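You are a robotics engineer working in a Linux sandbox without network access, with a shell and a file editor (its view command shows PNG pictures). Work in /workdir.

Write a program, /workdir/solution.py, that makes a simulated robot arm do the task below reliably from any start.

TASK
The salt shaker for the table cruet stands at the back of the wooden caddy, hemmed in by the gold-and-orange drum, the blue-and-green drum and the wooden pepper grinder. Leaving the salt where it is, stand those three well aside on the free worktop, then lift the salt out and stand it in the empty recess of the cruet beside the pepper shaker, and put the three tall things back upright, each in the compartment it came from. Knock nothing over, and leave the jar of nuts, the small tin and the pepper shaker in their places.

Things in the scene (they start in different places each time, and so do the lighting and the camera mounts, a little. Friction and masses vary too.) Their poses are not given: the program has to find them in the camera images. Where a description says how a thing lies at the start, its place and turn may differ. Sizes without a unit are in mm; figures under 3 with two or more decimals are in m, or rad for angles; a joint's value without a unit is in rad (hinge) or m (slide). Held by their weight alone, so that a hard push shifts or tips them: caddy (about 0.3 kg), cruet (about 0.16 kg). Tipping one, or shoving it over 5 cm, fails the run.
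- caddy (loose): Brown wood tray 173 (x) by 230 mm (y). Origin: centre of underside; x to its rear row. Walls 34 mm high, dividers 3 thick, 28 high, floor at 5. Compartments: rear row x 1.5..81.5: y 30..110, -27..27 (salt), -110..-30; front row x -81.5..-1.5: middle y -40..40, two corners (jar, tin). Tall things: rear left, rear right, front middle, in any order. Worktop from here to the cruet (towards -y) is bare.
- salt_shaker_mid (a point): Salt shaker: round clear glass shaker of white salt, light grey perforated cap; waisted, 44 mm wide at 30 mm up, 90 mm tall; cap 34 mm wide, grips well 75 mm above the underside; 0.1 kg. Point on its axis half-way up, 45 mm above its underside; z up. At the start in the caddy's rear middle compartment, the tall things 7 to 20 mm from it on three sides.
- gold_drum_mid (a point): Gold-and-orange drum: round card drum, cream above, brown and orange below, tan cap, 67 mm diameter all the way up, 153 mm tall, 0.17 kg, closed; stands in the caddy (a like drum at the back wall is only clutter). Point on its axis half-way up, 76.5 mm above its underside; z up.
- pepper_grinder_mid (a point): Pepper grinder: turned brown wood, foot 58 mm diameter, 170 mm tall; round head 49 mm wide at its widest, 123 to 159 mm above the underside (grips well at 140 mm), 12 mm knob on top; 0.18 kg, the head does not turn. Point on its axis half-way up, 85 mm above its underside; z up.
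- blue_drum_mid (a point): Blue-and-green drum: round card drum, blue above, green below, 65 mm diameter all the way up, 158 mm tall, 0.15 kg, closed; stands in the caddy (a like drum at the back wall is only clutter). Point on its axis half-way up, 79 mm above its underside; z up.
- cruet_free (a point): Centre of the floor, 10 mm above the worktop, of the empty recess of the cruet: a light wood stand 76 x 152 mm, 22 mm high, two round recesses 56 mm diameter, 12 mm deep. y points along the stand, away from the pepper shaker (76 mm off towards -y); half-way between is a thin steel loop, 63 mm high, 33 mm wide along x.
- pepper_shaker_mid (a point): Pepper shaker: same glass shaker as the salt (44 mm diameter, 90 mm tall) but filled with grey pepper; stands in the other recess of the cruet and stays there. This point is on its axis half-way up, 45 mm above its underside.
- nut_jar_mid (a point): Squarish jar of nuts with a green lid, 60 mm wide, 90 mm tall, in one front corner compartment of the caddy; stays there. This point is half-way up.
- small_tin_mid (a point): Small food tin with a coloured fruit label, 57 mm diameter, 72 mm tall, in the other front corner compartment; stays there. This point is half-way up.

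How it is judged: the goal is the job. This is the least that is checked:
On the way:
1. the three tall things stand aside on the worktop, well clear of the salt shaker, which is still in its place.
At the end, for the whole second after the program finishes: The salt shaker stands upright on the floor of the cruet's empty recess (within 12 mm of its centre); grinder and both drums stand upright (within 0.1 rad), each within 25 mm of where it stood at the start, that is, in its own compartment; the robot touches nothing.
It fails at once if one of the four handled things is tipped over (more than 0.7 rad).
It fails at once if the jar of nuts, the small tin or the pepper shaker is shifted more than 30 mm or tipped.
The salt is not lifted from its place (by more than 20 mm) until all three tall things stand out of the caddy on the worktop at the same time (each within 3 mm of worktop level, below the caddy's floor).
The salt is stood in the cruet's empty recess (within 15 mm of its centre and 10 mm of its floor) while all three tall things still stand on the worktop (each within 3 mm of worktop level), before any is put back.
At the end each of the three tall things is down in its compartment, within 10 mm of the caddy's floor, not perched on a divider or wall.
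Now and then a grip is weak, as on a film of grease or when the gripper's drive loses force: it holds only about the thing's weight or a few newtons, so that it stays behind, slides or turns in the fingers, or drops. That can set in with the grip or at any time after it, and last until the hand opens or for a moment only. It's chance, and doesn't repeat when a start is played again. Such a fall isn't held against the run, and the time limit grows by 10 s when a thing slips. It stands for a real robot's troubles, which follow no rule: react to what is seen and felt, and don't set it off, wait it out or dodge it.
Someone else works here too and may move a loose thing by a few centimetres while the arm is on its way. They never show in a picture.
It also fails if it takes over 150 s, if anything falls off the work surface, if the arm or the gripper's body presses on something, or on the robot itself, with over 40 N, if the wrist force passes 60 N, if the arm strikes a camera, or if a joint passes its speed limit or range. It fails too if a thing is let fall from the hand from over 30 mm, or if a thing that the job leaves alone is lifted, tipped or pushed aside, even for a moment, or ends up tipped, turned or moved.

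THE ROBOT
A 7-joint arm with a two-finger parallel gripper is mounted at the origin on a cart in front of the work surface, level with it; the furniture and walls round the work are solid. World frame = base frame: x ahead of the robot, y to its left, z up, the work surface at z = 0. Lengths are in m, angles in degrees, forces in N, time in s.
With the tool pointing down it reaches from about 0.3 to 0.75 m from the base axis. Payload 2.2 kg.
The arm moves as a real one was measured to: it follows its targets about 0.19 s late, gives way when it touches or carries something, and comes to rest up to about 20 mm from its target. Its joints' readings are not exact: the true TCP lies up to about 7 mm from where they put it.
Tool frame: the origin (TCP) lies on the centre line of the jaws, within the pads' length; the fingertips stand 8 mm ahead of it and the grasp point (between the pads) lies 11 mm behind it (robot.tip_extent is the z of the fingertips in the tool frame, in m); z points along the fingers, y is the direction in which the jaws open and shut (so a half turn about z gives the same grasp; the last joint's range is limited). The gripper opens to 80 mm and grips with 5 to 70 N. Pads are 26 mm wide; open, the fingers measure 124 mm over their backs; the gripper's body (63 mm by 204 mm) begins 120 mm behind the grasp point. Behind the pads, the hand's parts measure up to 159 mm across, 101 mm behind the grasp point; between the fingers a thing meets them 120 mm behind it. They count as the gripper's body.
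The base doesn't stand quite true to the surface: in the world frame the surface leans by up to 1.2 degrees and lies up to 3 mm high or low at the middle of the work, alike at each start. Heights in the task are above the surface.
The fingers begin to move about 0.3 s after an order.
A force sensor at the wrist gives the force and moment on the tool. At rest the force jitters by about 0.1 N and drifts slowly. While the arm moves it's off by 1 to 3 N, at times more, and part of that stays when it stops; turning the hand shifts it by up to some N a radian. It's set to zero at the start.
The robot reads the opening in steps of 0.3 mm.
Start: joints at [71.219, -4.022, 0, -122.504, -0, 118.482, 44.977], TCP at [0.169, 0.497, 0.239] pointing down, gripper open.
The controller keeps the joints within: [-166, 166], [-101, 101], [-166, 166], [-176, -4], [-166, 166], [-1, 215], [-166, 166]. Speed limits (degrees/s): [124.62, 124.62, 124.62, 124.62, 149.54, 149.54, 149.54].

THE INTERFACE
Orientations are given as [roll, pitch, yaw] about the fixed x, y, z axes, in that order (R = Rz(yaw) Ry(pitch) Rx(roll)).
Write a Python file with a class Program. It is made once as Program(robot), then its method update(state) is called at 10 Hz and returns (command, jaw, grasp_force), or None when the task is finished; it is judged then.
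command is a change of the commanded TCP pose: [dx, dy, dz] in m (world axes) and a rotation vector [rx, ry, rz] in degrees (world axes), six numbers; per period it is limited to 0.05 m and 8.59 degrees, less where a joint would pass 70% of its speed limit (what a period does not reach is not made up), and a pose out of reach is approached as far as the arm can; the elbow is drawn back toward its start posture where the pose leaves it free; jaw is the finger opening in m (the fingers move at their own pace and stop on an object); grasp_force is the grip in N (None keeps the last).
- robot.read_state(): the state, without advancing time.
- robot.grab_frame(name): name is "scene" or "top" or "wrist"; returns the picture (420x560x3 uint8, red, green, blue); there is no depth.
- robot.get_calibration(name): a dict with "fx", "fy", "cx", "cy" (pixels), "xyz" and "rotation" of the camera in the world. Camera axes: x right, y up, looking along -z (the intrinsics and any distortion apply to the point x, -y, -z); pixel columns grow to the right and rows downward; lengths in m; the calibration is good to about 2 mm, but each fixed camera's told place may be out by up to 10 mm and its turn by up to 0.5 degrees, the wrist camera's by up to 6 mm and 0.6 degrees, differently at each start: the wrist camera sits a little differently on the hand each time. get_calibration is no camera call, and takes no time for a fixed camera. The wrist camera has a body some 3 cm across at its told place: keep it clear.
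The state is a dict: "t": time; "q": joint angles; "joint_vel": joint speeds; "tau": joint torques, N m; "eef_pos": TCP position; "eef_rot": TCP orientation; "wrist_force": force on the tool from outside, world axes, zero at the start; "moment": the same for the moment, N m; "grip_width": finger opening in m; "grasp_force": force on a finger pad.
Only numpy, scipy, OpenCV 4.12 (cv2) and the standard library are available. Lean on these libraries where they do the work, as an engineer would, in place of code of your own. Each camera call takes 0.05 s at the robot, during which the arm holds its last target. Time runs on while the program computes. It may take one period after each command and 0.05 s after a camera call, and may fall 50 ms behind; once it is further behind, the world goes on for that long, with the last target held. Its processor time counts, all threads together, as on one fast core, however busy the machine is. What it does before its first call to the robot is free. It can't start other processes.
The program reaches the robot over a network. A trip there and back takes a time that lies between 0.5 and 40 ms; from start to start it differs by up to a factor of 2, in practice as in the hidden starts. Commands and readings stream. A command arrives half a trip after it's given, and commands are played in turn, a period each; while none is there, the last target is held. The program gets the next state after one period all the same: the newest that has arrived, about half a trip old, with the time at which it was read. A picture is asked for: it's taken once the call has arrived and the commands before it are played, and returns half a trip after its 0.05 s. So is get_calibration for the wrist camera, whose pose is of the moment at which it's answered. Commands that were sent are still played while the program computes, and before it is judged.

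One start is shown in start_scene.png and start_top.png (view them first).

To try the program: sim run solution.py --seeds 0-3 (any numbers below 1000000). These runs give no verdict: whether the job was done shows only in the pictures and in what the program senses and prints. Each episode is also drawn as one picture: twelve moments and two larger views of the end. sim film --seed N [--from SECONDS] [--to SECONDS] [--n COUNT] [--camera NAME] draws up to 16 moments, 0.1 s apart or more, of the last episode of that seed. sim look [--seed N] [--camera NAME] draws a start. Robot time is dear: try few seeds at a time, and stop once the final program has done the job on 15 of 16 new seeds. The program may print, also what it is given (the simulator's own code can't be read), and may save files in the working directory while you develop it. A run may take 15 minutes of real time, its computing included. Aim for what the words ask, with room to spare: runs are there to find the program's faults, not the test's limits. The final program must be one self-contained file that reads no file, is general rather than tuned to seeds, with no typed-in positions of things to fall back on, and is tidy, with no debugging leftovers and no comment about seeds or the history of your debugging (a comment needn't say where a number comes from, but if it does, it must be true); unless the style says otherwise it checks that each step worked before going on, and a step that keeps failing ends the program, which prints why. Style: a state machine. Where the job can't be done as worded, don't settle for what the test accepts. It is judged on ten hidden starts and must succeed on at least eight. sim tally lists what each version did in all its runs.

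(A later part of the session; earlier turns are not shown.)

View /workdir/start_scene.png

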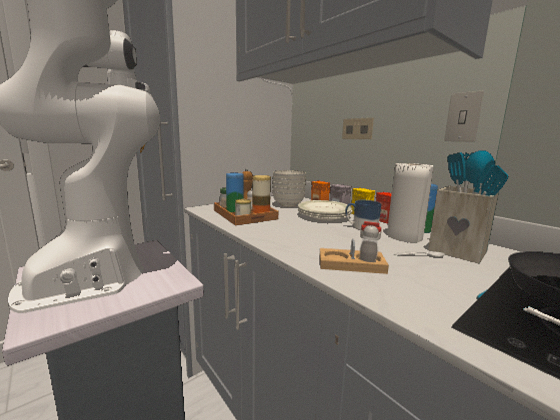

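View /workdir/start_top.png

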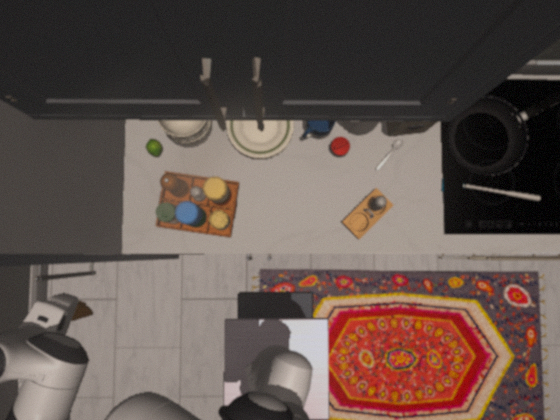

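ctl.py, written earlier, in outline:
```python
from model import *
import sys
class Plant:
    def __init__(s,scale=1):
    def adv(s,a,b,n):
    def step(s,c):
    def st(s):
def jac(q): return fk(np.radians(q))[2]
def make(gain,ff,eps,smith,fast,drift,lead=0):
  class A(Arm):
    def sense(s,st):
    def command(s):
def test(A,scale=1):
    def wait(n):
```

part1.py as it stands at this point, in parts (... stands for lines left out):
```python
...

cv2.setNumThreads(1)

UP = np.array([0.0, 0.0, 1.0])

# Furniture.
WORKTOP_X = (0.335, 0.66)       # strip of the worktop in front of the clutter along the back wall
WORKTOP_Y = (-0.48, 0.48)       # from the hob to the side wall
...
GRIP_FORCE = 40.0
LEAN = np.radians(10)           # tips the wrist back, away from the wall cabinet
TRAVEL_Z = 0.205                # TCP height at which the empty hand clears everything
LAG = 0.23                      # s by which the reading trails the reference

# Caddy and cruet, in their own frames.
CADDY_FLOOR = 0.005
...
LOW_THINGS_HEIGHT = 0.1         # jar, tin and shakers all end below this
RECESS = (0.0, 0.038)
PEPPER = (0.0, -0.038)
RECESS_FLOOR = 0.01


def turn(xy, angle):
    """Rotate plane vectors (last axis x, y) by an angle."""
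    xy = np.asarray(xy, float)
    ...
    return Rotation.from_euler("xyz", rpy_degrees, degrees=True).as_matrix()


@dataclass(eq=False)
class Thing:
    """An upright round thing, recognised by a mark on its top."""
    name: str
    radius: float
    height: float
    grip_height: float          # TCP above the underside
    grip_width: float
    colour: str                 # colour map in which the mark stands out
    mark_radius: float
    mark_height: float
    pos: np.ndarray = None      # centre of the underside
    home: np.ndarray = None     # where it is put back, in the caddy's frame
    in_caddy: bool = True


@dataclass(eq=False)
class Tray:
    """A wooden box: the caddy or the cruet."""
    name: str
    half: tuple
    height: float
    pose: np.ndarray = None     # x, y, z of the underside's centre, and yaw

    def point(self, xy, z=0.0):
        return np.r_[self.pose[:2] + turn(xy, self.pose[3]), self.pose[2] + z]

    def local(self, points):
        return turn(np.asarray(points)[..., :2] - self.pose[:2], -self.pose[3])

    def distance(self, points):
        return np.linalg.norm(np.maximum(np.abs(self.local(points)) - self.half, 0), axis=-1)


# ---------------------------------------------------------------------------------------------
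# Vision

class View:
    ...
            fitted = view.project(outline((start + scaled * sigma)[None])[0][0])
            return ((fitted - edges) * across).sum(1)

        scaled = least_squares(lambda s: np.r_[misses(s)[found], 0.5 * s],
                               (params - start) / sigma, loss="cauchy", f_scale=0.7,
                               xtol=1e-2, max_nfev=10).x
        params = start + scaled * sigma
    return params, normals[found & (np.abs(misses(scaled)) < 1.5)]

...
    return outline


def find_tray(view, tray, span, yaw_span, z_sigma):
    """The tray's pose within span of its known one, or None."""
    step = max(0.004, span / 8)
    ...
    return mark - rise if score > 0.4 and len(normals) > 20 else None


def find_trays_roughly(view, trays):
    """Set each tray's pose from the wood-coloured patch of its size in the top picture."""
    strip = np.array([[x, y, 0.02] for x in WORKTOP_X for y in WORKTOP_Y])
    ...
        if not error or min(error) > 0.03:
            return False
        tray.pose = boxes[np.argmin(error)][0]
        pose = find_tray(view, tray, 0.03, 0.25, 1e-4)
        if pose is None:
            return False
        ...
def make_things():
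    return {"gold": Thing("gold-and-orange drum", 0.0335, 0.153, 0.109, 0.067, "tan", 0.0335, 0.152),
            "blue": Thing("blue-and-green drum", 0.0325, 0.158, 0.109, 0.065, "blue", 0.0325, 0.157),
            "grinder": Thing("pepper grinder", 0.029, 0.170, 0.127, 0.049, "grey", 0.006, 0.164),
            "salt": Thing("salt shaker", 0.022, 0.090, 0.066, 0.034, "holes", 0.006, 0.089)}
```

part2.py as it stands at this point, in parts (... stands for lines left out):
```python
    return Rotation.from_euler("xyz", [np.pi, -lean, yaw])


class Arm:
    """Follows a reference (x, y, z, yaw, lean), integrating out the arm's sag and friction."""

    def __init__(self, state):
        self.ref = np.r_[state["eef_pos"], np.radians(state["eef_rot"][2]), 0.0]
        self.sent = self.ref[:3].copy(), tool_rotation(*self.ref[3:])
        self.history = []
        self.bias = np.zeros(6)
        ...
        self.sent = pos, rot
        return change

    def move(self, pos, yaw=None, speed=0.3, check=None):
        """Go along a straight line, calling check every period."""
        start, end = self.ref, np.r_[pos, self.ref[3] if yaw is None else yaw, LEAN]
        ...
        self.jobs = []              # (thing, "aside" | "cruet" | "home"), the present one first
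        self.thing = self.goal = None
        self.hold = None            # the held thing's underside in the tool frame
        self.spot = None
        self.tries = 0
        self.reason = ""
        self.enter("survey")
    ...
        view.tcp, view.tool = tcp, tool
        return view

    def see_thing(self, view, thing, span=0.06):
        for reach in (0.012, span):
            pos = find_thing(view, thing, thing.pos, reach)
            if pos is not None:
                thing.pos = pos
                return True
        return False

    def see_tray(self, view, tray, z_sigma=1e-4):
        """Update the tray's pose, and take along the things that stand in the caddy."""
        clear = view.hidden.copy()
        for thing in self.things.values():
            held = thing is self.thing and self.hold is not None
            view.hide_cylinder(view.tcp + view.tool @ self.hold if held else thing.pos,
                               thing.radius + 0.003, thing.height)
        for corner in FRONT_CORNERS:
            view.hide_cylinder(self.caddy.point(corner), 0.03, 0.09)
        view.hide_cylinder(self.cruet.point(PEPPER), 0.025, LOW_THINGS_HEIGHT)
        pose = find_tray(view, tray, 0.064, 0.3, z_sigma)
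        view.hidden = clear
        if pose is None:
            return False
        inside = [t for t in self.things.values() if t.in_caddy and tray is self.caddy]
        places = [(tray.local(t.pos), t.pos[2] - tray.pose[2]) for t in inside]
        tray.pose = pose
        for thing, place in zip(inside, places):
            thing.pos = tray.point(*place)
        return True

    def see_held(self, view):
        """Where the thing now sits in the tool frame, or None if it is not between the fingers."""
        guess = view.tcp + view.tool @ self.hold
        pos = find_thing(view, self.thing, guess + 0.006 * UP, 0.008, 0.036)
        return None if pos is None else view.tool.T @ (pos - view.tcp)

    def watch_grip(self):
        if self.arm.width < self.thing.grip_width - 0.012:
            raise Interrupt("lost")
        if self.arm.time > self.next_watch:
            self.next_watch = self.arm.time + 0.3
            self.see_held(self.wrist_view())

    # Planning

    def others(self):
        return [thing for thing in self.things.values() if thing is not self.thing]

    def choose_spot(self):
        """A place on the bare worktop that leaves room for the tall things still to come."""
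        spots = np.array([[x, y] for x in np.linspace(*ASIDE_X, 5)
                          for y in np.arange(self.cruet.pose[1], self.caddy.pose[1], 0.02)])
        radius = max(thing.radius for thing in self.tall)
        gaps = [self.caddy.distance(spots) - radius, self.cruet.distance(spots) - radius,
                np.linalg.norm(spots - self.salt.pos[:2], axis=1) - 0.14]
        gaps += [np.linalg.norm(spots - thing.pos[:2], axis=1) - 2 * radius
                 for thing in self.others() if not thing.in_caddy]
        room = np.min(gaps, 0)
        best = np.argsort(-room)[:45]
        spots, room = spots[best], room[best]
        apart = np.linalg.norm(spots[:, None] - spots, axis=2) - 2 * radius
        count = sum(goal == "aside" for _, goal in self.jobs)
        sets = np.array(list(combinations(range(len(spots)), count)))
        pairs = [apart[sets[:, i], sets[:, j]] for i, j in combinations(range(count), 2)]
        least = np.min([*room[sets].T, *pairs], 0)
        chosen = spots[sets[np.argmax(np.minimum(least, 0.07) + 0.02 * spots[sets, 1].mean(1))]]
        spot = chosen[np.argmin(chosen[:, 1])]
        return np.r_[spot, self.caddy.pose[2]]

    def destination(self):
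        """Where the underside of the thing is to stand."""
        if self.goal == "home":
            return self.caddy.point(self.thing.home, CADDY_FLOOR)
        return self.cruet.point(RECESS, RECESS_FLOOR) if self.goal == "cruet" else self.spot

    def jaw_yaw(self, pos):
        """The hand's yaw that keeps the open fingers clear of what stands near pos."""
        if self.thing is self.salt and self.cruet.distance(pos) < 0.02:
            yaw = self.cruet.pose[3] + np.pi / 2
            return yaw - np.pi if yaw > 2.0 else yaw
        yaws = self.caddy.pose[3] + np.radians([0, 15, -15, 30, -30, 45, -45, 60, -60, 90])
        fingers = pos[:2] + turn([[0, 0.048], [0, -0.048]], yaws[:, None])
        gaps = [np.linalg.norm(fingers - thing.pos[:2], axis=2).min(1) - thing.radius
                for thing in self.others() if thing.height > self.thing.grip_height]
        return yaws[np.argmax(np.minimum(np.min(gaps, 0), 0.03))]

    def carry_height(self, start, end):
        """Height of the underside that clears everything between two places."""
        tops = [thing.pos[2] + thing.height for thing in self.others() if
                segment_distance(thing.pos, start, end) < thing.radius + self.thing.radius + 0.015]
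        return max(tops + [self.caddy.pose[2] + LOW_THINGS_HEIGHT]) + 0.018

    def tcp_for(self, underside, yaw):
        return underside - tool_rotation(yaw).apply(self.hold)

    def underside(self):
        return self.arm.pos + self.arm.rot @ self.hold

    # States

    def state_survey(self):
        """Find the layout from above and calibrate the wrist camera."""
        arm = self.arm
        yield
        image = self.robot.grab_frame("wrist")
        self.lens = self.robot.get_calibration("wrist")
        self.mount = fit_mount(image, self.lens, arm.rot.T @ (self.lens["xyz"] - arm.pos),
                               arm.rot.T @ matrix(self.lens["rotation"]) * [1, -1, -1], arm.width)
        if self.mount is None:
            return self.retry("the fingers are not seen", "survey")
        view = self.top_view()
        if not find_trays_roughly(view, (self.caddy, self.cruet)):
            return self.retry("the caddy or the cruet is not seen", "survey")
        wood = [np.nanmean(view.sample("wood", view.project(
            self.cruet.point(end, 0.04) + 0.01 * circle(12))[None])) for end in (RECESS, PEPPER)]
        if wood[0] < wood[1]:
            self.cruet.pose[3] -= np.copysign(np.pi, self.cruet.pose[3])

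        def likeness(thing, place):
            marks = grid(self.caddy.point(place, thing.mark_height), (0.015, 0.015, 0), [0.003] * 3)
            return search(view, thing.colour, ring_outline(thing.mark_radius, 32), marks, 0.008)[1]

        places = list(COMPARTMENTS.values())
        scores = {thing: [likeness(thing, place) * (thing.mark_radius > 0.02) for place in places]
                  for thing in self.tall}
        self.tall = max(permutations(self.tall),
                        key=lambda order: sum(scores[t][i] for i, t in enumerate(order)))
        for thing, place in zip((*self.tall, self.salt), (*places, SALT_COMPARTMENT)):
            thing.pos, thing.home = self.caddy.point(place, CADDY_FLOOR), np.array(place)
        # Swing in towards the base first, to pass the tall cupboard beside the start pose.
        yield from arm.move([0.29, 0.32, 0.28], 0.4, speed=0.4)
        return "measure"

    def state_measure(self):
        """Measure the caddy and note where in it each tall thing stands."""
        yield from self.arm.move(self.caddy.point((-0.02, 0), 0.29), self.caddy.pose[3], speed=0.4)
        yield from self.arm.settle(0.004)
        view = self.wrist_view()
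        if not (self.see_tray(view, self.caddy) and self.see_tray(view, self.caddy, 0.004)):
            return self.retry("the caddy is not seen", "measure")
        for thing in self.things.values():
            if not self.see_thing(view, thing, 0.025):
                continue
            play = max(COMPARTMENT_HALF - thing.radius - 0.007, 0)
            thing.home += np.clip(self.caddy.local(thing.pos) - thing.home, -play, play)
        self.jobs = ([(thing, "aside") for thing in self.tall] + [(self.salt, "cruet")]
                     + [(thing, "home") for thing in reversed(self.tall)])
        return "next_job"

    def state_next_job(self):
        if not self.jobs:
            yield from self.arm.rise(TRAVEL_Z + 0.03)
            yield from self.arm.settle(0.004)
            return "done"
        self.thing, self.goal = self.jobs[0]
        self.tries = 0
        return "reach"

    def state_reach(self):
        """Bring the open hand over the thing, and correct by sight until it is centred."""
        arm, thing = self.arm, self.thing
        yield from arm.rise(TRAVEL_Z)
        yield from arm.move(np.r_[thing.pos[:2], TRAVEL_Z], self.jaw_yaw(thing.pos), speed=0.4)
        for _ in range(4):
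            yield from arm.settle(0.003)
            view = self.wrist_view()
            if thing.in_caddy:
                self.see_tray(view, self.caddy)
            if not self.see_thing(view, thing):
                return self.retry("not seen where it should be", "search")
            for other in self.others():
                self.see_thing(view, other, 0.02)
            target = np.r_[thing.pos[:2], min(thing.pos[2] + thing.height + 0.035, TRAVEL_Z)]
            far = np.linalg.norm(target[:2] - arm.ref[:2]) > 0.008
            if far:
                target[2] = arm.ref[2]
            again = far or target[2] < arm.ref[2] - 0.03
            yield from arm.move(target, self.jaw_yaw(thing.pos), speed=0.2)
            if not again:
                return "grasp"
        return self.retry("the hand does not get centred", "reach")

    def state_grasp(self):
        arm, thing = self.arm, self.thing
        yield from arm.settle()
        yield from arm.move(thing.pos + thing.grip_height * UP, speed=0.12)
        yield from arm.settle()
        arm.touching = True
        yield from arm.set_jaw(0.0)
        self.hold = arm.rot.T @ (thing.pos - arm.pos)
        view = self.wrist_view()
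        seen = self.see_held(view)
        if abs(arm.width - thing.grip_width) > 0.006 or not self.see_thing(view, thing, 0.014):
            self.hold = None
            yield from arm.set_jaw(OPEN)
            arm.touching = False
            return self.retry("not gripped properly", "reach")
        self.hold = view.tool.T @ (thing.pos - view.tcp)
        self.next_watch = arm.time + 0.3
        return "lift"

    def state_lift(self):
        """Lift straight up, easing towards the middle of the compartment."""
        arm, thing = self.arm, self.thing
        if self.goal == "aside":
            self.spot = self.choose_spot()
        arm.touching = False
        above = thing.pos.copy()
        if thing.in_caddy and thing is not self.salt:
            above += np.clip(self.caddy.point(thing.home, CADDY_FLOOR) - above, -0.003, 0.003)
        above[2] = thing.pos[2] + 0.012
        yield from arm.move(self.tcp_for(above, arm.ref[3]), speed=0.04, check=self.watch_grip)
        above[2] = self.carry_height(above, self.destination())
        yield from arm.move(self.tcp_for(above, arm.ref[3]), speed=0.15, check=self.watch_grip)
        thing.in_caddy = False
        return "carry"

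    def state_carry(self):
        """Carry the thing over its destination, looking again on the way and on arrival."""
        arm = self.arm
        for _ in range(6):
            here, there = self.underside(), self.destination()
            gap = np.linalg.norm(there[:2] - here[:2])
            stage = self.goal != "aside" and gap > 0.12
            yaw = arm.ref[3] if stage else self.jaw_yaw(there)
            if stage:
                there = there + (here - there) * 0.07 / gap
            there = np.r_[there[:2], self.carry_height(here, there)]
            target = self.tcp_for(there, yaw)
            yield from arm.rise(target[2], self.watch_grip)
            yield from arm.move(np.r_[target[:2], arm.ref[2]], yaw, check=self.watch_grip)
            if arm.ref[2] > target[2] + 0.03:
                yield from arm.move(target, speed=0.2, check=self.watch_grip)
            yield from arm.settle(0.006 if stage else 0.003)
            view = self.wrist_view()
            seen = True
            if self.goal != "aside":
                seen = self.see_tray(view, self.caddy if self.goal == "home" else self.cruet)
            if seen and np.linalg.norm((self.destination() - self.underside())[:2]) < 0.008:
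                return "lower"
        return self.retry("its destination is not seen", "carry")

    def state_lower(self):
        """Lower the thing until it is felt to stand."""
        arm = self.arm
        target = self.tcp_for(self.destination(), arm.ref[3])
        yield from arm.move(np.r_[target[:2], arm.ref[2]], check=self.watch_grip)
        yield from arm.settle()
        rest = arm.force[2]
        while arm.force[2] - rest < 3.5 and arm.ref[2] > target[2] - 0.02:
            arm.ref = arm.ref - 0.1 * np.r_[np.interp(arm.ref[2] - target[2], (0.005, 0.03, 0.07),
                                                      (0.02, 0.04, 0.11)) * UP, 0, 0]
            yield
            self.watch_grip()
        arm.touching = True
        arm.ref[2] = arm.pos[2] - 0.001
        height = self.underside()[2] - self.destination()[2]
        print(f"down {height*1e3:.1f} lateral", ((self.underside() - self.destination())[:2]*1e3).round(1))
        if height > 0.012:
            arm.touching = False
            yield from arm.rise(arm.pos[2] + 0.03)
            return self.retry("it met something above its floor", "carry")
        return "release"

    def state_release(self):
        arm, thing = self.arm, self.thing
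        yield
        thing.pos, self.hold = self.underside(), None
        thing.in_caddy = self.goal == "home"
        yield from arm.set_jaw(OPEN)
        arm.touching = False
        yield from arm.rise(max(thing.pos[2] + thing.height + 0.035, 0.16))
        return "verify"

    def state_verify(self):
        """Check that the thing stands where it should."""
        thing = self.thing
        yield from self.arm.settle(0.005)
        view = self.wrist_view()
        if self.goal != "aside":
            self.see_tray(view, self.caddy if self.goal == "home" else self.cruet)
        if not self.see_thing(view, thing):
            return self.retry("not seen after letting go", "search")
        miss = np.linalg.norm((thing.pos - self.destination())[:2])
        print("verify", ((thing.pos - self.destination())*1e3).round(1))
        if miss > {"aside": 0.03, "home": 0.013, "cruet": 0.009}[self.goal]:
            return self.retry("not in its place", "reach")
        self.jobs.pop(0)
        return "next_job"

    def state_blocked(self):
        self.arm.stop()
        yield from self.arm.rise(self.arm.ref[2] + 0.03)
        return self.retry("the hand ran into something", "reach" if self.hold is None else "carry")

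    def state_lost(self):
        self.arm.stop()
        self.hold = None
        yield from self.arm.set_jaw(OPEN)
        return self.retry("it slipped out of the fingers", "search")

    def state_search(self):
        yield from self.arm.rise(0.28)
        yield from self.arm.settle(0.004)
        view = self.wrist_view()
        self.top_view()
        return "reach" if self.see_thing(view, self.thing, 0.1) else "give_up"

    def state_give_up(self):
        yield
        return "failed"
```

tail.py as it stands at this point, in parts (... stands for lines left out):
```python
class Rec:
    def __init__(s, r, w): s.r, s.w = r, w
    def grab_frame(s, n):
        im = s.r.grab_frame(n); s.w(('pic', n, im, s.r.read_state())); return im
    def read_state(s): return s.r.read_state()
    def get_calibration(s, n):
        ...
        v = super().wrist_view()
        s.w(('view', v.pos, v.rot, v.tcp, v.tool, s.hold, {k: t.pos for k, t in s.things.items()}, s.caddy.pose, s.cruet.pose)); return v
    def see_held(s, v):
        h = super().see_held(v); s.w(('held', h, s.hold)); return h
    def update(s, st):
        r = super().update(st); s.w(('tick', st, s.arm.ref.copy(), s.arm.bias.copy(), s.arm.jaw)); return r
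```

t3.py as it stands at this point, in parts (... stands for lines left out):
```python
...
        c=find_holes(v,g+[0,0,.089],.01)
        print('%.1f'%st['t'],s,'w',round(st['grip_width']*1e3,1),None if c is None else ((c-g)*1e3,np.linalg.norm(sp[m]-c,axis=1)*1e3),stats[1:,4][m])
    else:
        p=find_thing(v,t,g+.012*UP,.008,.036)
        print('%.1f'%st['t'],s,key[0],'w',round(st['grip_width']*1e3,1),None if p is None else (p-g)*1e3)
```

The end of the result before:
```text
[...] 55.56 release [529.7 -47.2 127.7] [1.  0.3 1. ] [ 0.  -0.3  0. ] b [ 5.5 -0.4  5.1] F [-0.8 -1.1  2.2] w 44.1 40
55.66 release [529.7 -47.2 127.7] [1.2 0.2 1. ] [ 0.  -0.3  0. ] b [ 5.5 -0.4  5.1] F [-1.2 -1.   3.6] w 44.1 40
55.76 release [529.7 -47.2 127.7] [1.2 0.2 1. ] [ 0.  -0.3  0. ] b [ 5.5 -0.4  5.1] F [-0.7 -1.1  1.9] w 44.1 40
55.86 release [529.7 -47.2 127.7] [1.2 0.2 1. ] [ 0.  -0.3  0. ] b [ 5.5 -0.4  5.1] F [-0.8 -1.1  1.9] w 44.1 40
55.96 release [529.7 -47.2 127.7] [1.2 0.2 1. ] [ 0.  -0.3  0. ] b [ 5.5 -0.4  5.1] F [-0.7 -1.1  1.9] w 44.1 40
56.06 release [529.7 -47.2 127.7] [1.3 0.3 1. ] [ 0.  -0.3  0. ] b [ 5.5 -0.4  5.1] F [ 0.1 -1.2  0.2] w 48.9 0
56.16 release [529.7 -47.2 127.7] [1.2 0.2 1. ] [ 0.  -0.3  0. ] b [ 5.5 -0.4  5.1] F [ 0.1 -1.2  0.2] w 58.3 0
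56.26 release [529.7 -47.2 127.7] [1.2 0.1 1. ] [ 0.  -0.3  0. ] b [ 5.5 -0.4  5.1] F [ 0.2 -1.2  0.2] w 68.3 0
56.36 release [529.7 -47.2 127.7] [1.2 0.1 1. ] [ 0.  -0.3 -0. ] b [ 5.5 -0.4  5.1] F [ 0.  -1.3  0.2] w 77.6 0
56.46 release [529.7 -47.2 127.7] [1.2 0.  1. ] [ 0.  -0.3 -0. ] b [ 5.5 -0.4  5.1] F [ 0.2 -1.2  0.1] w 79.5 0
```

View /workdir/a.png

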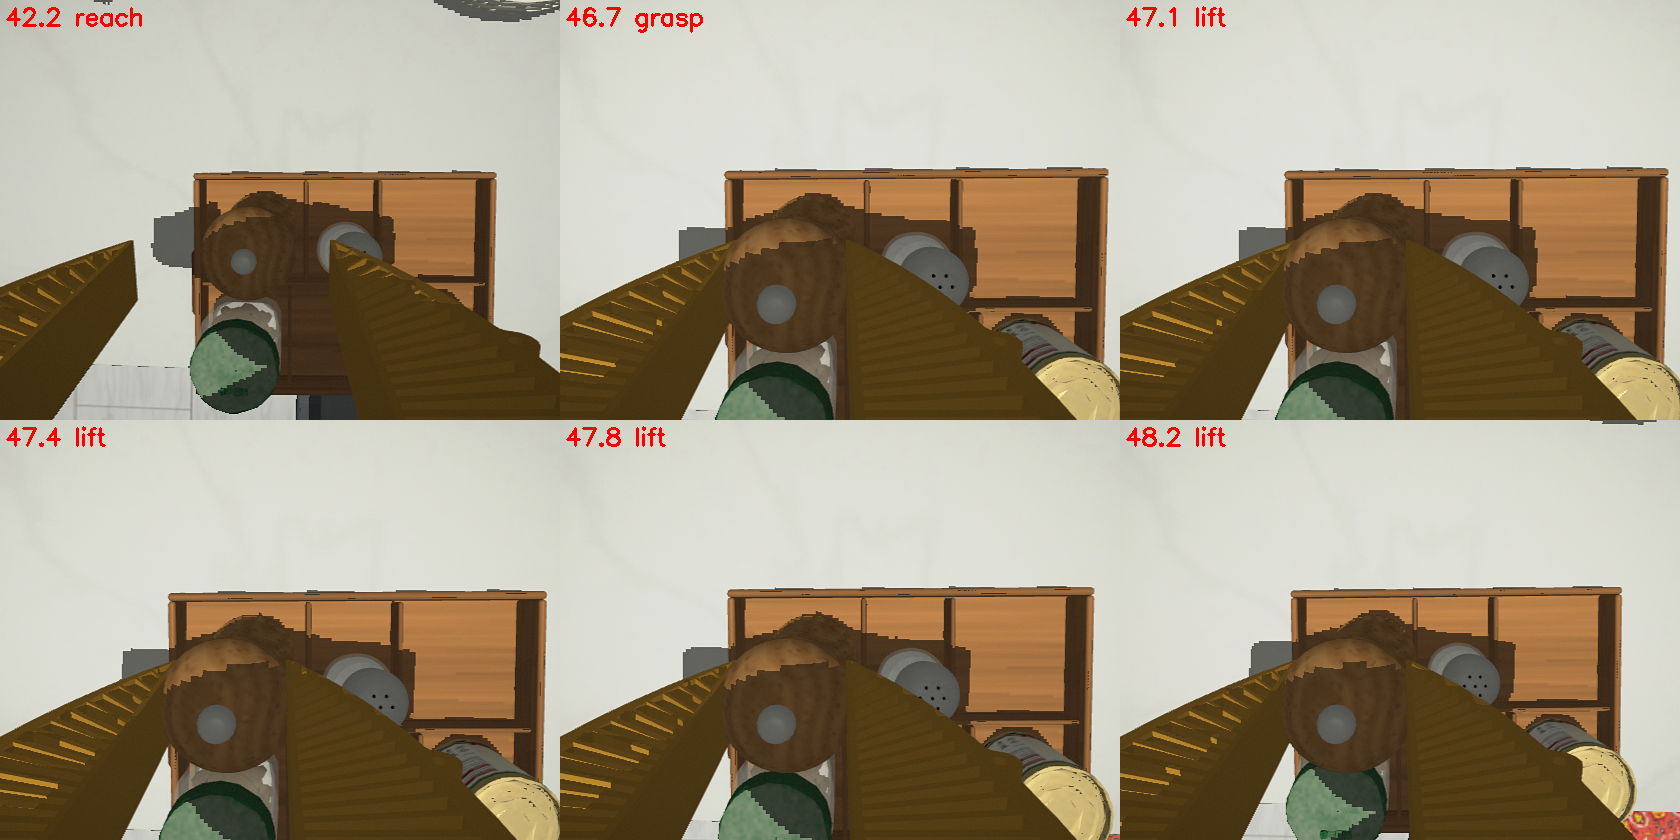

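```bash
cd /workdir; python3 - <<'E'
s=open('part1.py').read()
def rep(a,b):
    global s
    assert s.count(a)==1,a
    s=s.replace(a,b)
rep('''        scaled = least_squares(lambda s: np.r_[misses(s)[found], 0.5 * s],
                               (params - start) / sigma, loss="cauchy", f_scale=0.7,
                               xtol=1e-2, max_nfev=10).x
''','''        def cost(scaled):       # stray edges count for little, the prior always in full
            miss = misses(scaled)[found]
            return np.r_[np.sign(miss) * 0.7 * np.sqrt(np.log1p((miss / 0.7) ** 2)), 0.5 * scaled]

        scaled = least_squares(cost, (params - start) / sigma, method="lm", xtol=1e-2,
                               ftol=1e-3, max_nfev=8 * (len(start) + 1)).x
''')
a=s.index('def find_tray(');b=s.index('def find_trays_roughly')
s=s[:a]+'''def find_tray(view, tray, span, yaw_span, measure_height=True):
    """The tray's pose within span of its known one, or None."""
    step = max(0.004, span / 8)
    yaw_step = step / tray.half[1]
    outline = tray_outline(tray, view, 14)
    pose = tray.pose
    for spans, scale in (((span, span, 0, yaw_span), 1.0), ((step, step, 0, yaw_step), 0.35)):
        candidates = grid(pose, spans, scale * np.array([step, step, 1, yaw_step]))
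        pose, score = search(view, "wood", outline, candidates, scale * step + 0.001)
    outline = tray_outline(tray, view, 40)
    pose, normals = refine(view, "wood", outline, pose, (0.005, 0.005, FIXED, 0.05), (0.005, 0.003))
    sides = turn(normals[:, :2], -pose[3]).round()
    rear, left = (sides > 0).sum(0)
    front, right = (sides < 0).sum(0)
    if score < 0.35 or min(front + rear, left + right) < 6 or len(sides) < 25:
        return None
    if measure_height and min(left, right) >= 10:
        pose, _ = refine(view, "wood", outline, pose, (0.005, 0.005, 0.002, 0.05), (0.003,))
    return pose


def find_holes(view, guess, span, radius, measure_height):
    """Centre of the ring of six holes in a shaker's cap, or None."""
    holes = (view.colour("holes") > 0) & (view.hidden == 0)
    _, _, stats, pixels = cv2.connectedComponentsWithStats(holes.astype(np.uint8))
    spots, size = view.on_plane(pixels[1:], guess[2]), stats[1:, cv2.CC_STAT_AREA]
    keep = (np.linalg.norm(spots - guess, axis=1) < span + 0.012) & (size < 90)
    spots, size = spots[keep], size[keep]
    best = []
    for centre, area in zip(spots, size):
        apart = np.linalg.norm(spots - centre, axis=1)
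        ring = (abs(apart / radius - 0.95) < 0.3) & (size > 0.4 * area) & (size < 2.5 * area)
        if ring.sum() > len(best):
            best, middle, seen_radius = spots[ring], centre, np.median(apart[ring])
    if len(best) < 5:
        return None
    if len(best) == 6:
        middle = best.mean(0)
    return view.pos + (middle - view.pos) * (radius / seen_radius if measure_height else 1)


def find_thing(view, thing, guess, span, z_span=0.0):
    """Where the thing's underside is, within span (level) and z_span of the guess, or None."""
    rise = thing.mark_height * UP
    if thing.colour == "holes":
        mark = find_holes(view, guess + rise, span, thing.mark_radius, z_span > 0)
        return None if mark is None else mark - rise
    candidates = grid(guess + rise, (span, span, z_span), (0.002, 0.002, 0.004))
    mark, score = search(view, thing.colour, ring_outline(thing.mark_radius, 32), candidates, 0.002)
    mark, normals = refine(view, thing.colour, ring_outline(thing.mark_radius, 72), mark,
                           (0.003, 0.003, 0.005 if z_span else FIXED), (0.003, 0.002))
    return mark - rise if score > 0.4 and len(normals) > 20 else None


'''+s[b:]
rep("find_tray(view, tray, 0.03, 0.25, 1e-4)","find_tray(view, tray, 0.03, 0.25, measure_height=False)")
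rep('"grey", 0.006, 0.164','"grey", 0.0062, 0.164')
rep('"holes", 0.006, 0.089','"holes", 0.0061, 0.089')
rep("UP = np.array([0.0, 0.0, 1.0])\n","UP = np.array([0.0, 0.0, 1.0])\nFIXED = 1e-5                    # spread of a parameter that a fit is not to change\n")
rep("LAG = 0.23                      # s by which the reading trails the reference\n",'''
# Arm: modified Denavit-Hartenberg rows (a, alpha, d) up to the TCP, and its measured behaviour.
LINKS = [(0, 0, 0.333), (0, -90, 0), (0, 90, 0.316), (0.0825, 90, 0), (-0.0825, -90, 0.384),
         (0, 90, 0), (0.088, 90, 0.3043)]
LAG = 0.23                      # s by which the reading trails the reference
JOINT_EXTRA_LAG = np.array([0, 0.05, 0, 0.05, -0.03, -0.01, -0.01])
JOINT_STICTION = np.radians([0.3, 0.54, 0.3, 0.53, 0.95, 1.25, 1.0])
ELBOW_RETURN = 0.07             # share of the third joint's angle drawn back per period
PERIOD = 0.1
''')
open('part1.py','w').write(s)

s=open('part2.py').read()
rep('''class Arm:
    """Follows a reference (x, y, z, yaw, lean), integrating out the arm's sag and friction."""
''','''def pose_change(old, new):
    """The six-vector from one (position, rotation) to another."""
    return np.r_[new[0] - old[0], (new[1] * old[1].inv()).as_rotvec()]


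def shifted(pose, change):
    return pose[0] + change[:3], Rotation.from_rotvec(change[3:]) * pose[1]


def jacobian(joint_degrees):
    pos, rot, origins, axes = np.zeros(3), np.eye(3), [], []
    for (a, alpha, d), angle in zip(LINKS, joint_degrees):
        pos = pos + a * rot[:, 0]
        rot = rot @ Rotation.from_euler("XZ", [alpha, angle], degrees=True).as_matrix()
        pos = pos + d * rot[:, 2]
        origins.append(pos)
        axes.append(rot[:, 2])
    return np.r_[np.cross(axes, pos - origins).T, np.transpose(axes)]


class Arm:
    """Follows a reference (x, y, z, yaw, lean), making up for the joints' sag, stiction and lag."""
''')
a=s.index("        self.sent = self.ref[:3].copy()");b=s.index("    def move(self")
s=s[:a]+'''        self.sent = self.wanted = self.pose(self.ref)
        self.history = []
        self.biases = [np.zeros(6)] * 4
        self.direction = np.zeros(7)    # which way each joint was last driven, -1 to 1
        self.touching = False
        self.jaw = OPEN
        self.sense(state)

    @staticmethod
    def pose(ref):
        return ref[:3], tool_rotation(*ref[3:])

    def sense(self, state):
        self.time, self.joints = state["t"], state["q"]
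        self.pos, self.rot = np.array(state["eef_pos"]), matrix(state["eef_rot"])
        self.force, self.width = np.array(state["wrist_force"]), state["grip_width"]
        self.history = self.history[-12:] + [np.r_[self.time, self.ref]]

    def error(self, ref):
        return pose_change((self.pos, Rotation.from_matrix(self.rot)), self.pose(ref))

    def earlier(self, seconds):
        past = np.array(self.history)
        return np.array([np.interp(self.time - seconds, past[:, 0], v) for v in past[:, 1:].T])

    def integrate(self):
        """Feed back the error that is left once the corrections under way have arrived."""
        bias = self.biases[-1]
        error = self.error(self.earlier(LAG)) - (bias - (self.biases[-3] + self.biases[-4]) / 2)
        # Along the motion, and during sweeps and turns, the error is mostly lag.
        travel = self.earlier(0) - self.earlier(2.2 * LAG)
        error[:3] -= travel[:3] * (travel[:3] @ error[:3]) / (travel[:3] @ travel[:3] + 0.008 ** 2)
        error /= 1 + np.sum((travel / [0.03, 0.03, np.inf, 0.1, 0.03]) ** 2)
        limit = np.repeat([0.025, 0.06], 3)
        self.biases = self.biases[1:] + [np.clip(bias + 0.5 * error, -limit, limit)]

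    def command(self):
        if not self.touching:
            self.integrate()
        jac = jacobian(self.joints)
        inverse = np.linalg.pinv(jac)
        wanted = shifted(self.pose(self.ref), self.biases[-1])
        drift = -ELBOW_RETURN * np.radians(self.joints[2]) * (np.eye(7) - inverse @ jac)[2]
        drive = inverse @ pose_change(self.wanted, wanted) + drift
        self.direction = np.clip(self.direction + drive / np.radians(0.15), -1, 1)
        rates = inverse[:, :3] @ (self.ref[:3] - self.earlier(0)[:3]) / PERIOD
        target = shifted(wanted, jac @ (JOINT_STICTION * self.direction + JOINT_EXTRA_LAG * rates))
        change = pose_change(self.sent, target)
        self.wanted, self.sent = wanted, target
        return np.r_[change[:3], np.degrees(change[3:])]

    def move(self, pos, yaw=None, speed=0.3, check=None):
        """Go along a straight line, calling check every period."""
        start, end = self.ref, np.r_[pos, self.ref[3] if yaw is None else yaw, LEAN]
        distance, angle = np.linalg.norm(end[:3] - start[:3]), np.abs(end[3:] - start[3:]).max()
        seconds = max(1.5 * distance / speed, np.sqrt(distance / 0.18), 1.5 * angle / 1.2)
        force = self.force
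        for u in np.linspace(0, 1, int(np.ceil(seconds / PERIOD)) + 1)[1:]:
            self.ref = start + (end - start) * u * u * (3 - 2 * u)
            yield
            if np.linalg.norm(self.force - force) > 9:
                raise Interrupt("blocked")
            if check:
                check()

    def rise(self, z, check=None):
        if z > self.ref[2] + 0.001:
            yield from self.move(np.r_[self.ref[:2], z], speed=0.2, check=check)

    def settle(self, tolerance=0.01, check=None):
        """Wait until the hand is nearly at rest, within the tolerance of its reference."""
        for _ in range(12):
            before = self.pos
            yield
            if check:
                check()
            error = self.error(self.ref)
            if (np.linalg.norm(error[:3] * [1, 1, 0.5]) < tolerance
                    and np.linalg.norm(self.pos - before) < 0.002):
                return

    def halt(self):
        """Stop where the hand now is."""
        self.ref = np.r_[self.pos, self.earlier(LAG)[3:]]
        self.history = [np.r_[self.time, self.ref]]

    def set_jaw(self, opening):
        """Move the fingers and wait until they have arrived or stopped."""
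        self.jaw = opening
        for period in range(20):
            before = self.width
            yield
            if abs(self.width - opening) < 0.003 or period >= 4 and abs(self.width - before) < 0.003:
                return


'''+s[s.index("# ------",b):]
a=s.index("    def see_thing(self")
s=s[:a]+'''    def see_thing(self, view, thing, span=0.06):
        for reach in (0.012, span):
            pos = find_thing(view, thing, thing.pos, reach)
            if pos is not None:
                thing.pos = pos
                return True
        return False

    def find_tray(self, view, tray):
        """The tray's pose, from the parts of its outline that nothing stands in front of."""
        clear = view.hidden.copy()
        for thing in self.things.values():
            held = thing is self.thing and self.hold is not None
            view.hide_cylinder(view.tcp + view.tool @ self.hold if held else thing.pos,
                               thing.radius + 0.003, thing.height)
        for corner in FRONT_CORNERS:
            view.hide_cylinder(self.caddy.point(corner), 0.03, 0.09)
        view.hide_cylinder(self.cruet.point(PEPPER), 0.025, LOW_THINGS_HEIGHT)
        pose = find_tray(view, tray, 0.064, 0.3)
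        view.hidden = clear
        return pose

    def see_tray(self, view, tray):
        """Update the tray's pose, and take along the things that stand in it."""
        for _ in range(2):
            pose = self.find_tray(view, tray)
            if pose is None:
                return False
            inside = [thing for thing in self.things.values() if thing.tray is tray]
            places = [(tray.local(thing.pos), thing.pos[2] - tray.pose[2]) for thing in inside]
            shift, tray.pose = np.linalg.norm(pose[:3] - tray.pose[:3]), pose
            for thing, place in zip(inside, places):
                thing.pos = tray.point(*place)
            if shift < 0.005:
                break
        return True

    def see_held(self, view):
        """The thing's apparent place in the tool frame, or None if it is not between the fingers."""
        guess = view.tcp + view.tool @ self.hold - 0.008 * UP
        pos = find_thing(view, self.thing, guess, 0.008, 0.024)
        return None if pos is None else view.tool.T @ (pos - view.tcp)

    def check_grip(self, view):
        """Follow the thing if it slides in the fingers, and break off to set it down."""
        seen = self.see_held(view)
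        if seen is None:
            self.misses += 1
            slipped = self.misses > 1
        else:
            self.misses = 0
            rise = (view.tool @ (seen - self.hold_seen))[2]
            slipped = abs(rise) > 0.004
            if slipped:
                self.hold, self.hold_seen = self.hold + rise * view.tool[2], seen
        if slipped and not self.slipping:
            raise Interrupt("slipping")

    def watch(self):
        """Feel every period, and look every third, whether the thing is still held."""
        if self.arm.width < self.thing.grip_width - 0.016:
            raise Interrupt("lost")
        self.periods += 1
        if self.periods % 3:
            return None
        view = self.wrist_view()
        self.check_grip(view)
        return view

    # Planning

    def others(self):
        return [thing for thing in self.things.values() if thing is not self.thing]

    def free_spots(self):
        """Points of the worktop between caddy and cruet, and the room a tall thing has at each."""
        spots = np.array([[x, y, self.worktop_z] for x in np.linspace(*ASIDE_X, 5)
                          for y in np.arange(self.cruet.pose[1], self.caddy.pose[1], 0.02)])
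        return spots, self.room(spots)

    def room(self, spots):
        gaps = [tray.distance(spots) - TALL_RADIUS for tray in (self.caddy, self.cruet)]
        gaps += [np.linalg.norm((spots - thing.pos)[..., :2], axis=-1) - TALL_RADIUS - thing.radius
                 for thing in self.others()]
        return np.min(gaps, 0)

    def choose_spot(self):
        """The farthest of a roomy set of spots for the tall things that are still to go aside."""
        spots, room = self.free_spots()
        room = np.minimum(room, np.linalg.norm(spots - self.salt.pos, axis=1) - WELL_ASIDE)
        best = np.argsort(-room)[:45]
        spots, room = spots[best], room[best]
        apart = np.linalg.norm(spots[:, None] - spots, axis=2) - 2 * TALL_RADIUS
        count = sum(goal == "aside" for _, goal in self.jobs)
        sets = np.array(list(combinations(range(len(spots)), count)))
        pairs = [apart[sets[:, i], sets[:, j]] for i, j in combinations(range(count), 2)]
        least = np.min([*room[sets].T, *pairs], 0)
        chosen = spots[sets[np.argmax(np.minimum(least, 0.07) + 0.02 * spots[sets, 1].mean(1))]]
        return chosen[np.argmin(chosen[:, 1])]

    def goal_place(self):
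        if self.goal == "home":
            return Place(self.caddy, np.r_[self.thing.home, CADDY_FLOOR])
        if self.goal == "cruet":
            return Place(self.cruet, np.r_[RECESS, RECESS_FLOOR])
        return Place(None, self.choose_spot())

    def jaw_yaw(self, pos):
        """The hand's yaw that keeps the open fingers clear of what stands near pos."""
        if self.cruet.distance(pos) < 0.02:
            # Slantwise across the stand, which also leaves most of it in the camera's view.
            preferred = np.clip(self.cruet.pose[3] - np.radians(45), -1.1, 0.4)
        else:
            preferred = self.caddy.pose[3]
        yaws = preferred + np.radians([0, 15, -15, 30, -30, 45, -45, 60, 75, 90])
        reach = self.thing.opening / 2 + 0.008
        fingers = pos[:2] + turn([[0, reach], [0, -reach]], yaws[:, None])
        gaps = [np.linalg.norm(fingers - thing.pos[:2], axis=2).min(1) - thing.radius
                for thing in self.others() if thing.height > self.thing.grip_height]
        return yaws[np.argmax(np.minimum(np.min(gaps, 0), 0.025))]

    def carry_height(self, start, end):
        """Height of the underside that clears everything between two places."""
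        tops = [max(self.caddy.pose[2], self.cruet.pose[2]) + LOW_THINGS_HEIGHT]
        for thing in self.others():
            gap = segment_distance(thing.pos, start, end) - thing.radius - self.thing.radius
            if gap < (0.015 if thing.tray else 0.035):
                tops.append(thing.pos[2] + thing.height)
        return max(tops) + 0.018

    def tcp_for(self, underside, yaw):
        return underside - tool_rotation(yaw).apply(self.hold)

    def underside(self):
        return self.arm.pos + self.arm.rot @ self.hold

    # States

'''+s[s.index("    def state_survey"):s.index("    def state_measure")]+'''    def state_measure(self):
        """Measure the caddy and note where in it each tall thing stands."""
        yield from self.arm.move(self.caddy.point((0, 0), 0.27), self.caddy.pose[3], speed=0.4)
        yield from self.arm.settle()
        view = self.wrist_view()
        if not self.see_tray(view, self.caddy):
            return self.retry("the caddy is not seen", "measure")
        self.worktop_z = self.cruet.pose[2] = self.caddy.pose[2]
        for thing in self.things.values():
            if self.see_thing(view, thing, 0.025):
                # Back to where it stood, but no nearer to a divider than the hand can steer.
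                play = max(COMPARTMENT_HALF - thing.radius - 0.007, 0)
                thing.home += np.clip(self.caddy.local(thing.pos) - thing.home, -play, play)
        self.jobs = ([(thing, "aside") for thing in self.tall] + [(self.salt, "cruet")]
                     + [(thing, "home") for thing in reversed(self.tall)])
        return "next_job"

    def state_next_job(self):
        if not self.jobs:
            yield from self.arm.rise(TRAVEL_Z + 0.03)
            return "done"
        self.thing, self.goal = self.jobs[0]
        self.tries = 0
        return "reach"

    def state_reach(self):
        """Bring the open hand over the thing, and correct by sight until it is centred."""
        arm, thing = self.arm, self.thing
        yield from arm.rise(TRAVEL_Z)
        arm.jaw = thing.opening
        yield from arm.move(np.r_[thing.pos[:2], TRAVEL_Z], self.jaw_yaw(thing.pos), speed=0.4)
        for _ in range(4):
            yield from arm.settle()
            view = self.wrist_view()
            if thing.tray:
                self.see_tray(view, thing.tray)
            if not self.see_thing(view, thing):
                return self.retry("not seen where it should be", "search")
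            for other in self.others():
                if other.tray is None:
                    self.see_thing(view, other)
            target = np.r_[thing.pos[:2], min(thing.pos[2] + thing.height + 0.04, TRAVEL_Z)]
            far = np.linalg.norm(target[:2] - arm.ref[:2]) > 0.008
            if far or target[2] > arm.ref[2] - 0.03:
                target[2] = arm.ref[2]
            again = far or target[2] < arm.ref[2]
            yield from arm.move(target, self.jaw_yaw(thing.pos), speed=0.2)
            if not again:
                return "grasp"
        return self.retry("the hand does not get centred", "reach")

    def state_grasp(self):
        """Come down round the thing, close, and measure how it sits between the fingers."""
        arm, thing = self.arm, self.thing
        yield from arm.settle(0.003)
        yield from arm.move(thing.pos + thing.grip_height * UP, speed=0.13)
        yield from arm.settle(0.0025)
        if not self.see_thing(self.wrist_view(), thing, 0.03) or np.linalg.norm(
                (thing.pos - arm.pos)[:2]) > 0.006:
            return self.retry("not centred between the fingers", "reach")
        arm.touching = True
        yield from arm.set_jaw(0.0)
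        view = self.wrist_view()
        if abs(arm.width - thing.grip_width) < 0.007 and self.see_thing(view, thing, 0.014):
            self.hold = view.tool.T @ (thing.pos - view.tcp)
            self.hold_seen = self.see_held(view)
            if self.hold_seen is not None:
                return "lift"
        yield from self.let_go()
        return self.retry("not gripped properly", "reach")

    def state_lift(self):
        """Lift straight up, easing towards the middle of the compartment."""
        arm, thing = self.arm, self.thing
        above = thing.pos.copy()
        if thing.tray is self.caddy and thing is not self.salt:
            above += np.clip(self.caddy.point(thing.home) - above, -0.003, 0.003) * [1, 1, 0]
        self.origin, self.place = Place.at(thing.tray, above), self.goal_place()
        thing.tray, arm.touching, self.slipping, self.misses = None, False, False, 0
        yield from arm.move(self.tcp_for(above + 0.008 * UP, arm.ref[3]), None, 0.05, self.watch)
        above[2] = self.carry_height(above, self.place.pos)
        yield from arm.move(self.tcp_for(above, arm.ref[3]), None, 0.18, self.watch)
        return "carry"

    def state_carry(self):
        """Carry the thing over its place, looking short of a tray and again on arrival."""
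        arm, tray = self.arm, self.place.tray
        for _ in range(5):
            here, there = self.underside(), self.place.pos
            gap = np.linalg.norm(there[:2] - here[:2])
            short = tray is not None and gap > 0.12
            yaw = arm.ref[3] if short else self.jaw_yaw(there)
            if short:
                there = there + (here - there) * 0.06 / gap
            target = self.tcp_for(np.r_[there[:2], self.carry_height(here, there)], yaw)
            if target[2] > arm.ref[2] + 0.004:
                yield from arm.rise(target[2], self.watch)
            yield from arm.move(np.r_[target[:2], arm.ref[2]], yaw, check=self.watch)
            yield from arm.settle(check=self.watch)
            view = self.wrist_view()
            if tray is None:
                self.see_surroundings(view)
                if self.room(self.place.pos) < 0.015 and not self.slipping:
                    self.place = self.goal_place()
            elif not self.see_tray(view, tray):
                continue
            if np.linalg.norm((self.place.pos - self.underside())[:2]) < 0.012:
                return "lower"
        return self.retry("the hand does not get over its place", "carry")

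    def state_lower(self):
        """Lower the thing until it is felt to stand."""
        arm, tray = self.arm, self.place.tray
        yield from arm.move(np.r_[self.tcp_for(self.place.pos, arm.ref[3])[:2], arm.ref[2]],
                            check=self.watch)
        if tray:
            yield from arm.settle(0.003, self.watch)
        rest, pressed, speed = arm.force[2], 0, 0.0
        while pressed < 2:
            left = arm.ref[2] - self.tcp_for(self.place.pos, arm.ref[3])[2]
            if left < (-0.014 if tray else -0.024):
                break
            speed = min(speed + 0.06, np.interp(left, (0.005, 0.03, 0.075), (0.03, 0.06, 0.16)))
            if not pressed:
                arm.ref = arm.ref - np.r_[speed * PERIOD * UP, 0, 0]
            yield
            pressed = pressed + 1 if arm.force[2] - rest > (3.0 if left < 0.04 else 6.0) else 0
            view = self.watch() if left > 0.005 else None
            pose = self.find_tray(view, tray) if view and tray and left > 0.03 else None
            if pose is not None and np.linalg.norm(pose[:2] - tray.pose[:2]) > 0.015:
                return self.retry(f"the {tray.name} has moved", "back_off")
        arm.halt()
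        arm.touching = self.slipping = True
        self.check_grip(self.wrist_view())
        height = self.underside()[2] - self.place.pos[2]
        print(f"down {height*1e3:.1f} {pressed} lateral", ((self.underside() - self.place.pos)[:2]*1e3).round(1))
        if height > (0.008 if tray is self.cruet else 0.016):
            arm.touching = self.slipping = False
            return self.retry("it met something above its floor", "back_off")
        return "release"

    def state_back_off(self):
        here = self.underside()
        yield from self.arm.rise(self.arm.pos[2] + self.carry_height(here, here) - here[2], self.watch)
        return "carry"

    def state_release(self):
        thing = self.thing
        thing.pos, thing.tray = self.underside(), self.place.tray
        if thing.tray is None:
            self.worktop_z = thing.pos[2]
        yield from self.let_go()
        yield from self.arm.rise(TRAVEL_Z)
        return "verify"

    def state_verify(self):
        """Check that the thing stands where the job wants it."""
        thing = self.thing
        yield from self.arm.settle()
        view = self.wrist_view()
        if thing.tray:
            self.see_tray(view, thing.tray)
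        if not self.see_thing(view, thing):
            return self.retry("not seen after letting go", "search")
        if self.goal == "aside":
            placed = (self.room(thing.pos) > 0.005
                      and np.linalg.norm(thing.pos - self.salt.pos) > WELL_ASIDE + 0.02)
        else:
            miss = np.linalg.norm((thing.pos - self.goal_place().pos)[:2])
            placed = miss < (0.013 if self.goal == "home" else 0.009)
        print("verify", ((thing.pos - self.place.pos)*1e3).round(1))
        if not placed:
            return self.retry("not yet in its place", "reach")
        self.jobs.pop(0)
        return "next_job"

    def state_slipping(self):
        """The thing slides in the fingers: stand it on the nearest safe place, to grip it anew."""
        arm = self.arm
        self.slipping, arm.touching = True, False
        here = self.underside()
        spots, room = self.free_spots()
        places = [self.place, self.origin] + [Place(None, spot) for spot in spots[room > 0.025]]
        detours = [np.linalg.norm((place.pos - here)[:2]) for place in places]
        self.place = places[np.argmin(detours + np.r_[-0.04, 0, np.full(len(places) - 2, 0.02)])]
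        above = np.linalg.norm((self.place.pos - here)[:2]) < 0.012
        if above:
            arm.halt()
        yield
        return self.retry("it slides in the fingers", "lower" if above else "carry")

    def state_lost(self):
        self.arm.halt()
        self.thing.pos = np.r_[self.underside()[:2], self.worktop_z]
        yield from self.let_go()
        return self.retry("it slipped out of the fingers", "search")

    def state_blocked(self):
        self.arm.halt()
        yield from self.arm.rise(self.arm.ref[2] + 0.03)
        return self.retry("the hand ran into something", "reach" if self.hold is None else "carry")

    def state_search(self):
        """Look for the thing from higher up."""
        thing = self.thing
        yield from self.arm.rise(0.28)
        yield from self.arm.settle()
        view = self.wrist_view()
        self.see_tray(view, self.caddy)
        self.top_view()
        if not self.see_thing(view, thing, 0.12):
            self.reason = f"{thing.name}: not found standing upright"
            return "give_up"
        thing.tray = next((tray for tray in (self.caddy, self.cruet)
                           if tray.distance(thing.pos) == 0), None)
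        floors = {self.caddy: CADDY_FLOOR, self.cruet: RECESS_FLOOR}
        thing.pos[2] = thing.tray.pose[2] + floors[thing.tray] if thing.tray else self.worktop_z
        return "reach"

    def state_give_up(self):
        yield
        return "failed"
'''
rep('''    def check_grip(self''','''    def see_surroundings(self, view):
        """Update whatever is in view round a spot on the worktop."""
        for thing in self.others():
            if thing.tray is None:
                self.see_thing(view, thing)
        self.see_tray(view, self.cruet)

    def check_grip(self''')
rep('''    # Looking
''','''    def let_go(self):
        self.hold = None
        yield from self.arm.set_jaw(self.thing.opening)
        self.arm.touching = False

    # Looking
''')
rep('''        self.spot = None
''','''        self.hold_seen = None       # the same as the camera last measured it
        self.origin = self.place = None
        self.slipping = False
        self.misses = self.periods = 0
        self.worktop_z = 0.0
''')
rep("thing.pos, thing.home = self.caddy.point(place, CADDY_FLOOR), np.array(place)\n","thing.pos, thing.home = self.caddy.point(place, CADDY_FLOOR), np.array(place)\n            thing.tray = self.caddy\n")
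open('part2.py','w').write(s)

s=open('part1.py').read()
rep("    in_caddy: bool = True\n",'    tray: "Tray" = None         # what it stands in, if anything\n')
rep("    pos: np.ndarray = None      # centre","    opening: float = OPEN\n    pos: np.ndarray = None      # centre")
rep('"holes", 0.0061, 0.089)','"holes", 0.0061, 0.089, 0.058)')
rep('''# ---------------------------------------------------------------------------------------------
# Vision''','''@dataclass
class Place:
    """Where to stand a thing: a point that moves with a tray, or a point of the worktop."""
    tray: Tray
    point: np.ndarray

    @classmethod
    def at(cls, tray, pos):
        return cls(tray, np.r_[tray.local(pos), pos[2] - tray.pose[2]] if tray else pos.copy())

    @property
    def pos(self):
        return self.tray.point(self.point[:2], self.point[2]) if self.tray else self.point


# ---------------------------------------------------------------------------------------------
# Vision''')
rep("RECESS_FLOOR = 0.01\n","RECESS_FLOOR = 0.01\nTALL_RADIUS = 0.0335            # of the widest tall thing\nWELL_ASIDE = 0.14               # distance from the salt beyond which a spot's room is counted\n")
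open('part1.py','w').write(s)
s=open('tail.py').read()
rep("s.w(('pic', n, im, s.r.read_state()))","s.w(('pic', n, cv2.imencode('.jpg', im, [cv2.IMWRITE_JPEG_QUALITY, 97, cv2.IMWRITE_JPEG_SAMPLING_FACTOR, cv2.IMWRITE_JPEG_SAMPLING_FACTOR_444])[1].ravel(), s.r.read_state()))")
rep("s.w(('held', h, s.hold))","s.w(('held', h, s.hold if s.hold_seen is None else s.hold_seen))")
rep("s.arm.bias.copy()","s.arm.biases[-1]")
open('tail.py','w').write(s)
E
sed -i 's/p=find_thing(v,t,g+.012\*UP,.008,.036)/p=find_thing(v,t,g-.008*UP,.008,.024)/; s/if key\[0\]==.salt.:/if 0:/' t3.py; python3 t3.py | grep -v -E "gold|blue"
cat > c2.py <<'E'
from ctl import *
print(test(Arm))
E
python3 c2.py; python3 t1.py 2>&1 | head -12
```

```text
42.2 reach grinder w 79.9 [ 1.5 -0.4  0.8]
46.7 grasp grinder w 44.1 [0.3 0.8 3. ]
47.4 lift grinder w 44.1 [-2.3  0.2 -4.5]
48.5 lift grinder w 44.1 [-1.8  2.  -4.4]
49.6 carry grinder w 44.1 [ 1.1  1.7 -4.6]
51.9 carry grinder w 44.1 [-1.8  1.  -4.4]
53.6 lower grinder w 44.1 [ 1.5 -0.1 -4.1]
54.7 lower grinder w 44.1 [-1.1  0.9 -4.5]
57.9 verify grinder w 79.9 [-2.5 -0.6 -4.4]
60.6 reach salt w 79.9 [-2.5  0.2 -7.5]
62.3 reach salt w 79.9 [-1.   1.6 -2.7]
65.2 grasp salt w 30.6 [-0.  -0.   0.5]
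66.3 lift salt w 30.6 [-0.3  0.3  0.5]
67.4 lift salt w 30.6 [0.5 0.4 0.1]
68.5 carry salt w 30.6 [ 0.3 -0.  -0.2]
69.6 carry salt w 30.6 [ 1.1 -1.2  0.1]
70.7 carry salt w 30.6 [-0.1  1.   0.2]
72.2 carry salt w 30.6 [ 0.8 -0.2  1.1]
45.2 reach grinder w 79.9 [-1.  -0.5 -4.9]
49.1 grasp grinder w 44.4 [-2.  -1.4  0.1]
49.9 lift grinder w 44.4 [-1.7 -0.  -5. ]
50.9 lift grinder w 44.4 [ 0.3  0.1 -4.9]
52.0 carry grinder w 44.4 [ 4.2  1.4 -5. ]
53.2 carry grinder w 44.4 [-0.7 -1.3 -4.9]
55.3 lower grinder w 44.4 [ 2.9 -0.5 -4.6]
56.4 lower grinder w 44.4 [-0.5 -0.5 -4.8]
59.7 verify grinder w 79.9 [ 0.   2.  -9.8]
62.3 reach salt w 79.9 [-1.6  0.4 -0.2]
63.8 reach salt w 79.9 [1.2 1.1 2.9]
67.6 grasp salt w 30.3 [-0.7 -1.2  2.4]
68.7 lift salt w 30.3 [ 0.6 -0.5  0.6]
69.8 lift salt w 30.3 [ 0.6 -0.1 -0.4]
70.9 carry salt w 30.3 [ 1.  -0.2  0.1]
72.0 carry salt w 30.3 [ 2.2 -0.9  0.1]
72.8 carry salt w 30.3 [ 0.3 -0.9  1.3]
73.9 carry salt w 30.3 [0.2 0.5 1.1]
look 4.0/5.1|6.3 down 1.0/2.4|3.2 end 0.8/1.1|1.6 up 1.5/2.9|3.7
mount [2.2  4.11 0.74] [-0.12 -0.07  0.33] 0.233
mount [ 3.05 -2.7   1.57] [-0.46 -0.07  0.32] 0.053
mount [-0.54 -0.75  2.33] [-0.29 -0.02  0.18] 0.052
mount [ 4.01 -0.56 -1.22] [ 0.14 -0.11  0.06] 0.054
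mount [-4.59 -1.34 -2.48] [ 0.08 -0.05 -0.05] 0.059
mount [ 0.14 -2.01  4.31] [-0.18 -0.02  0.26] 0.053
mount [-1.38  0.09 -4.59] [-0.08 -0.06  0.38] 0.069
mount [-0.1   2.05  1.2 ] [0.03 0.05 0.38] 0.068
True [440.58 247.78  -0.    10.5 ] [ 445.18 -252.82   -0.     38.1 ] 0.325
gold [0.09, 0.03, 1.0] blue [0.0, 1.0, 0.0] 
True [458.91 174.63  -0.   -11.51] [ 475.79 -302.26   -0.     30.21] 0.146
gold [0.15, -0.01, 1.0] blue [0.0, 1.0, 0.0]
```

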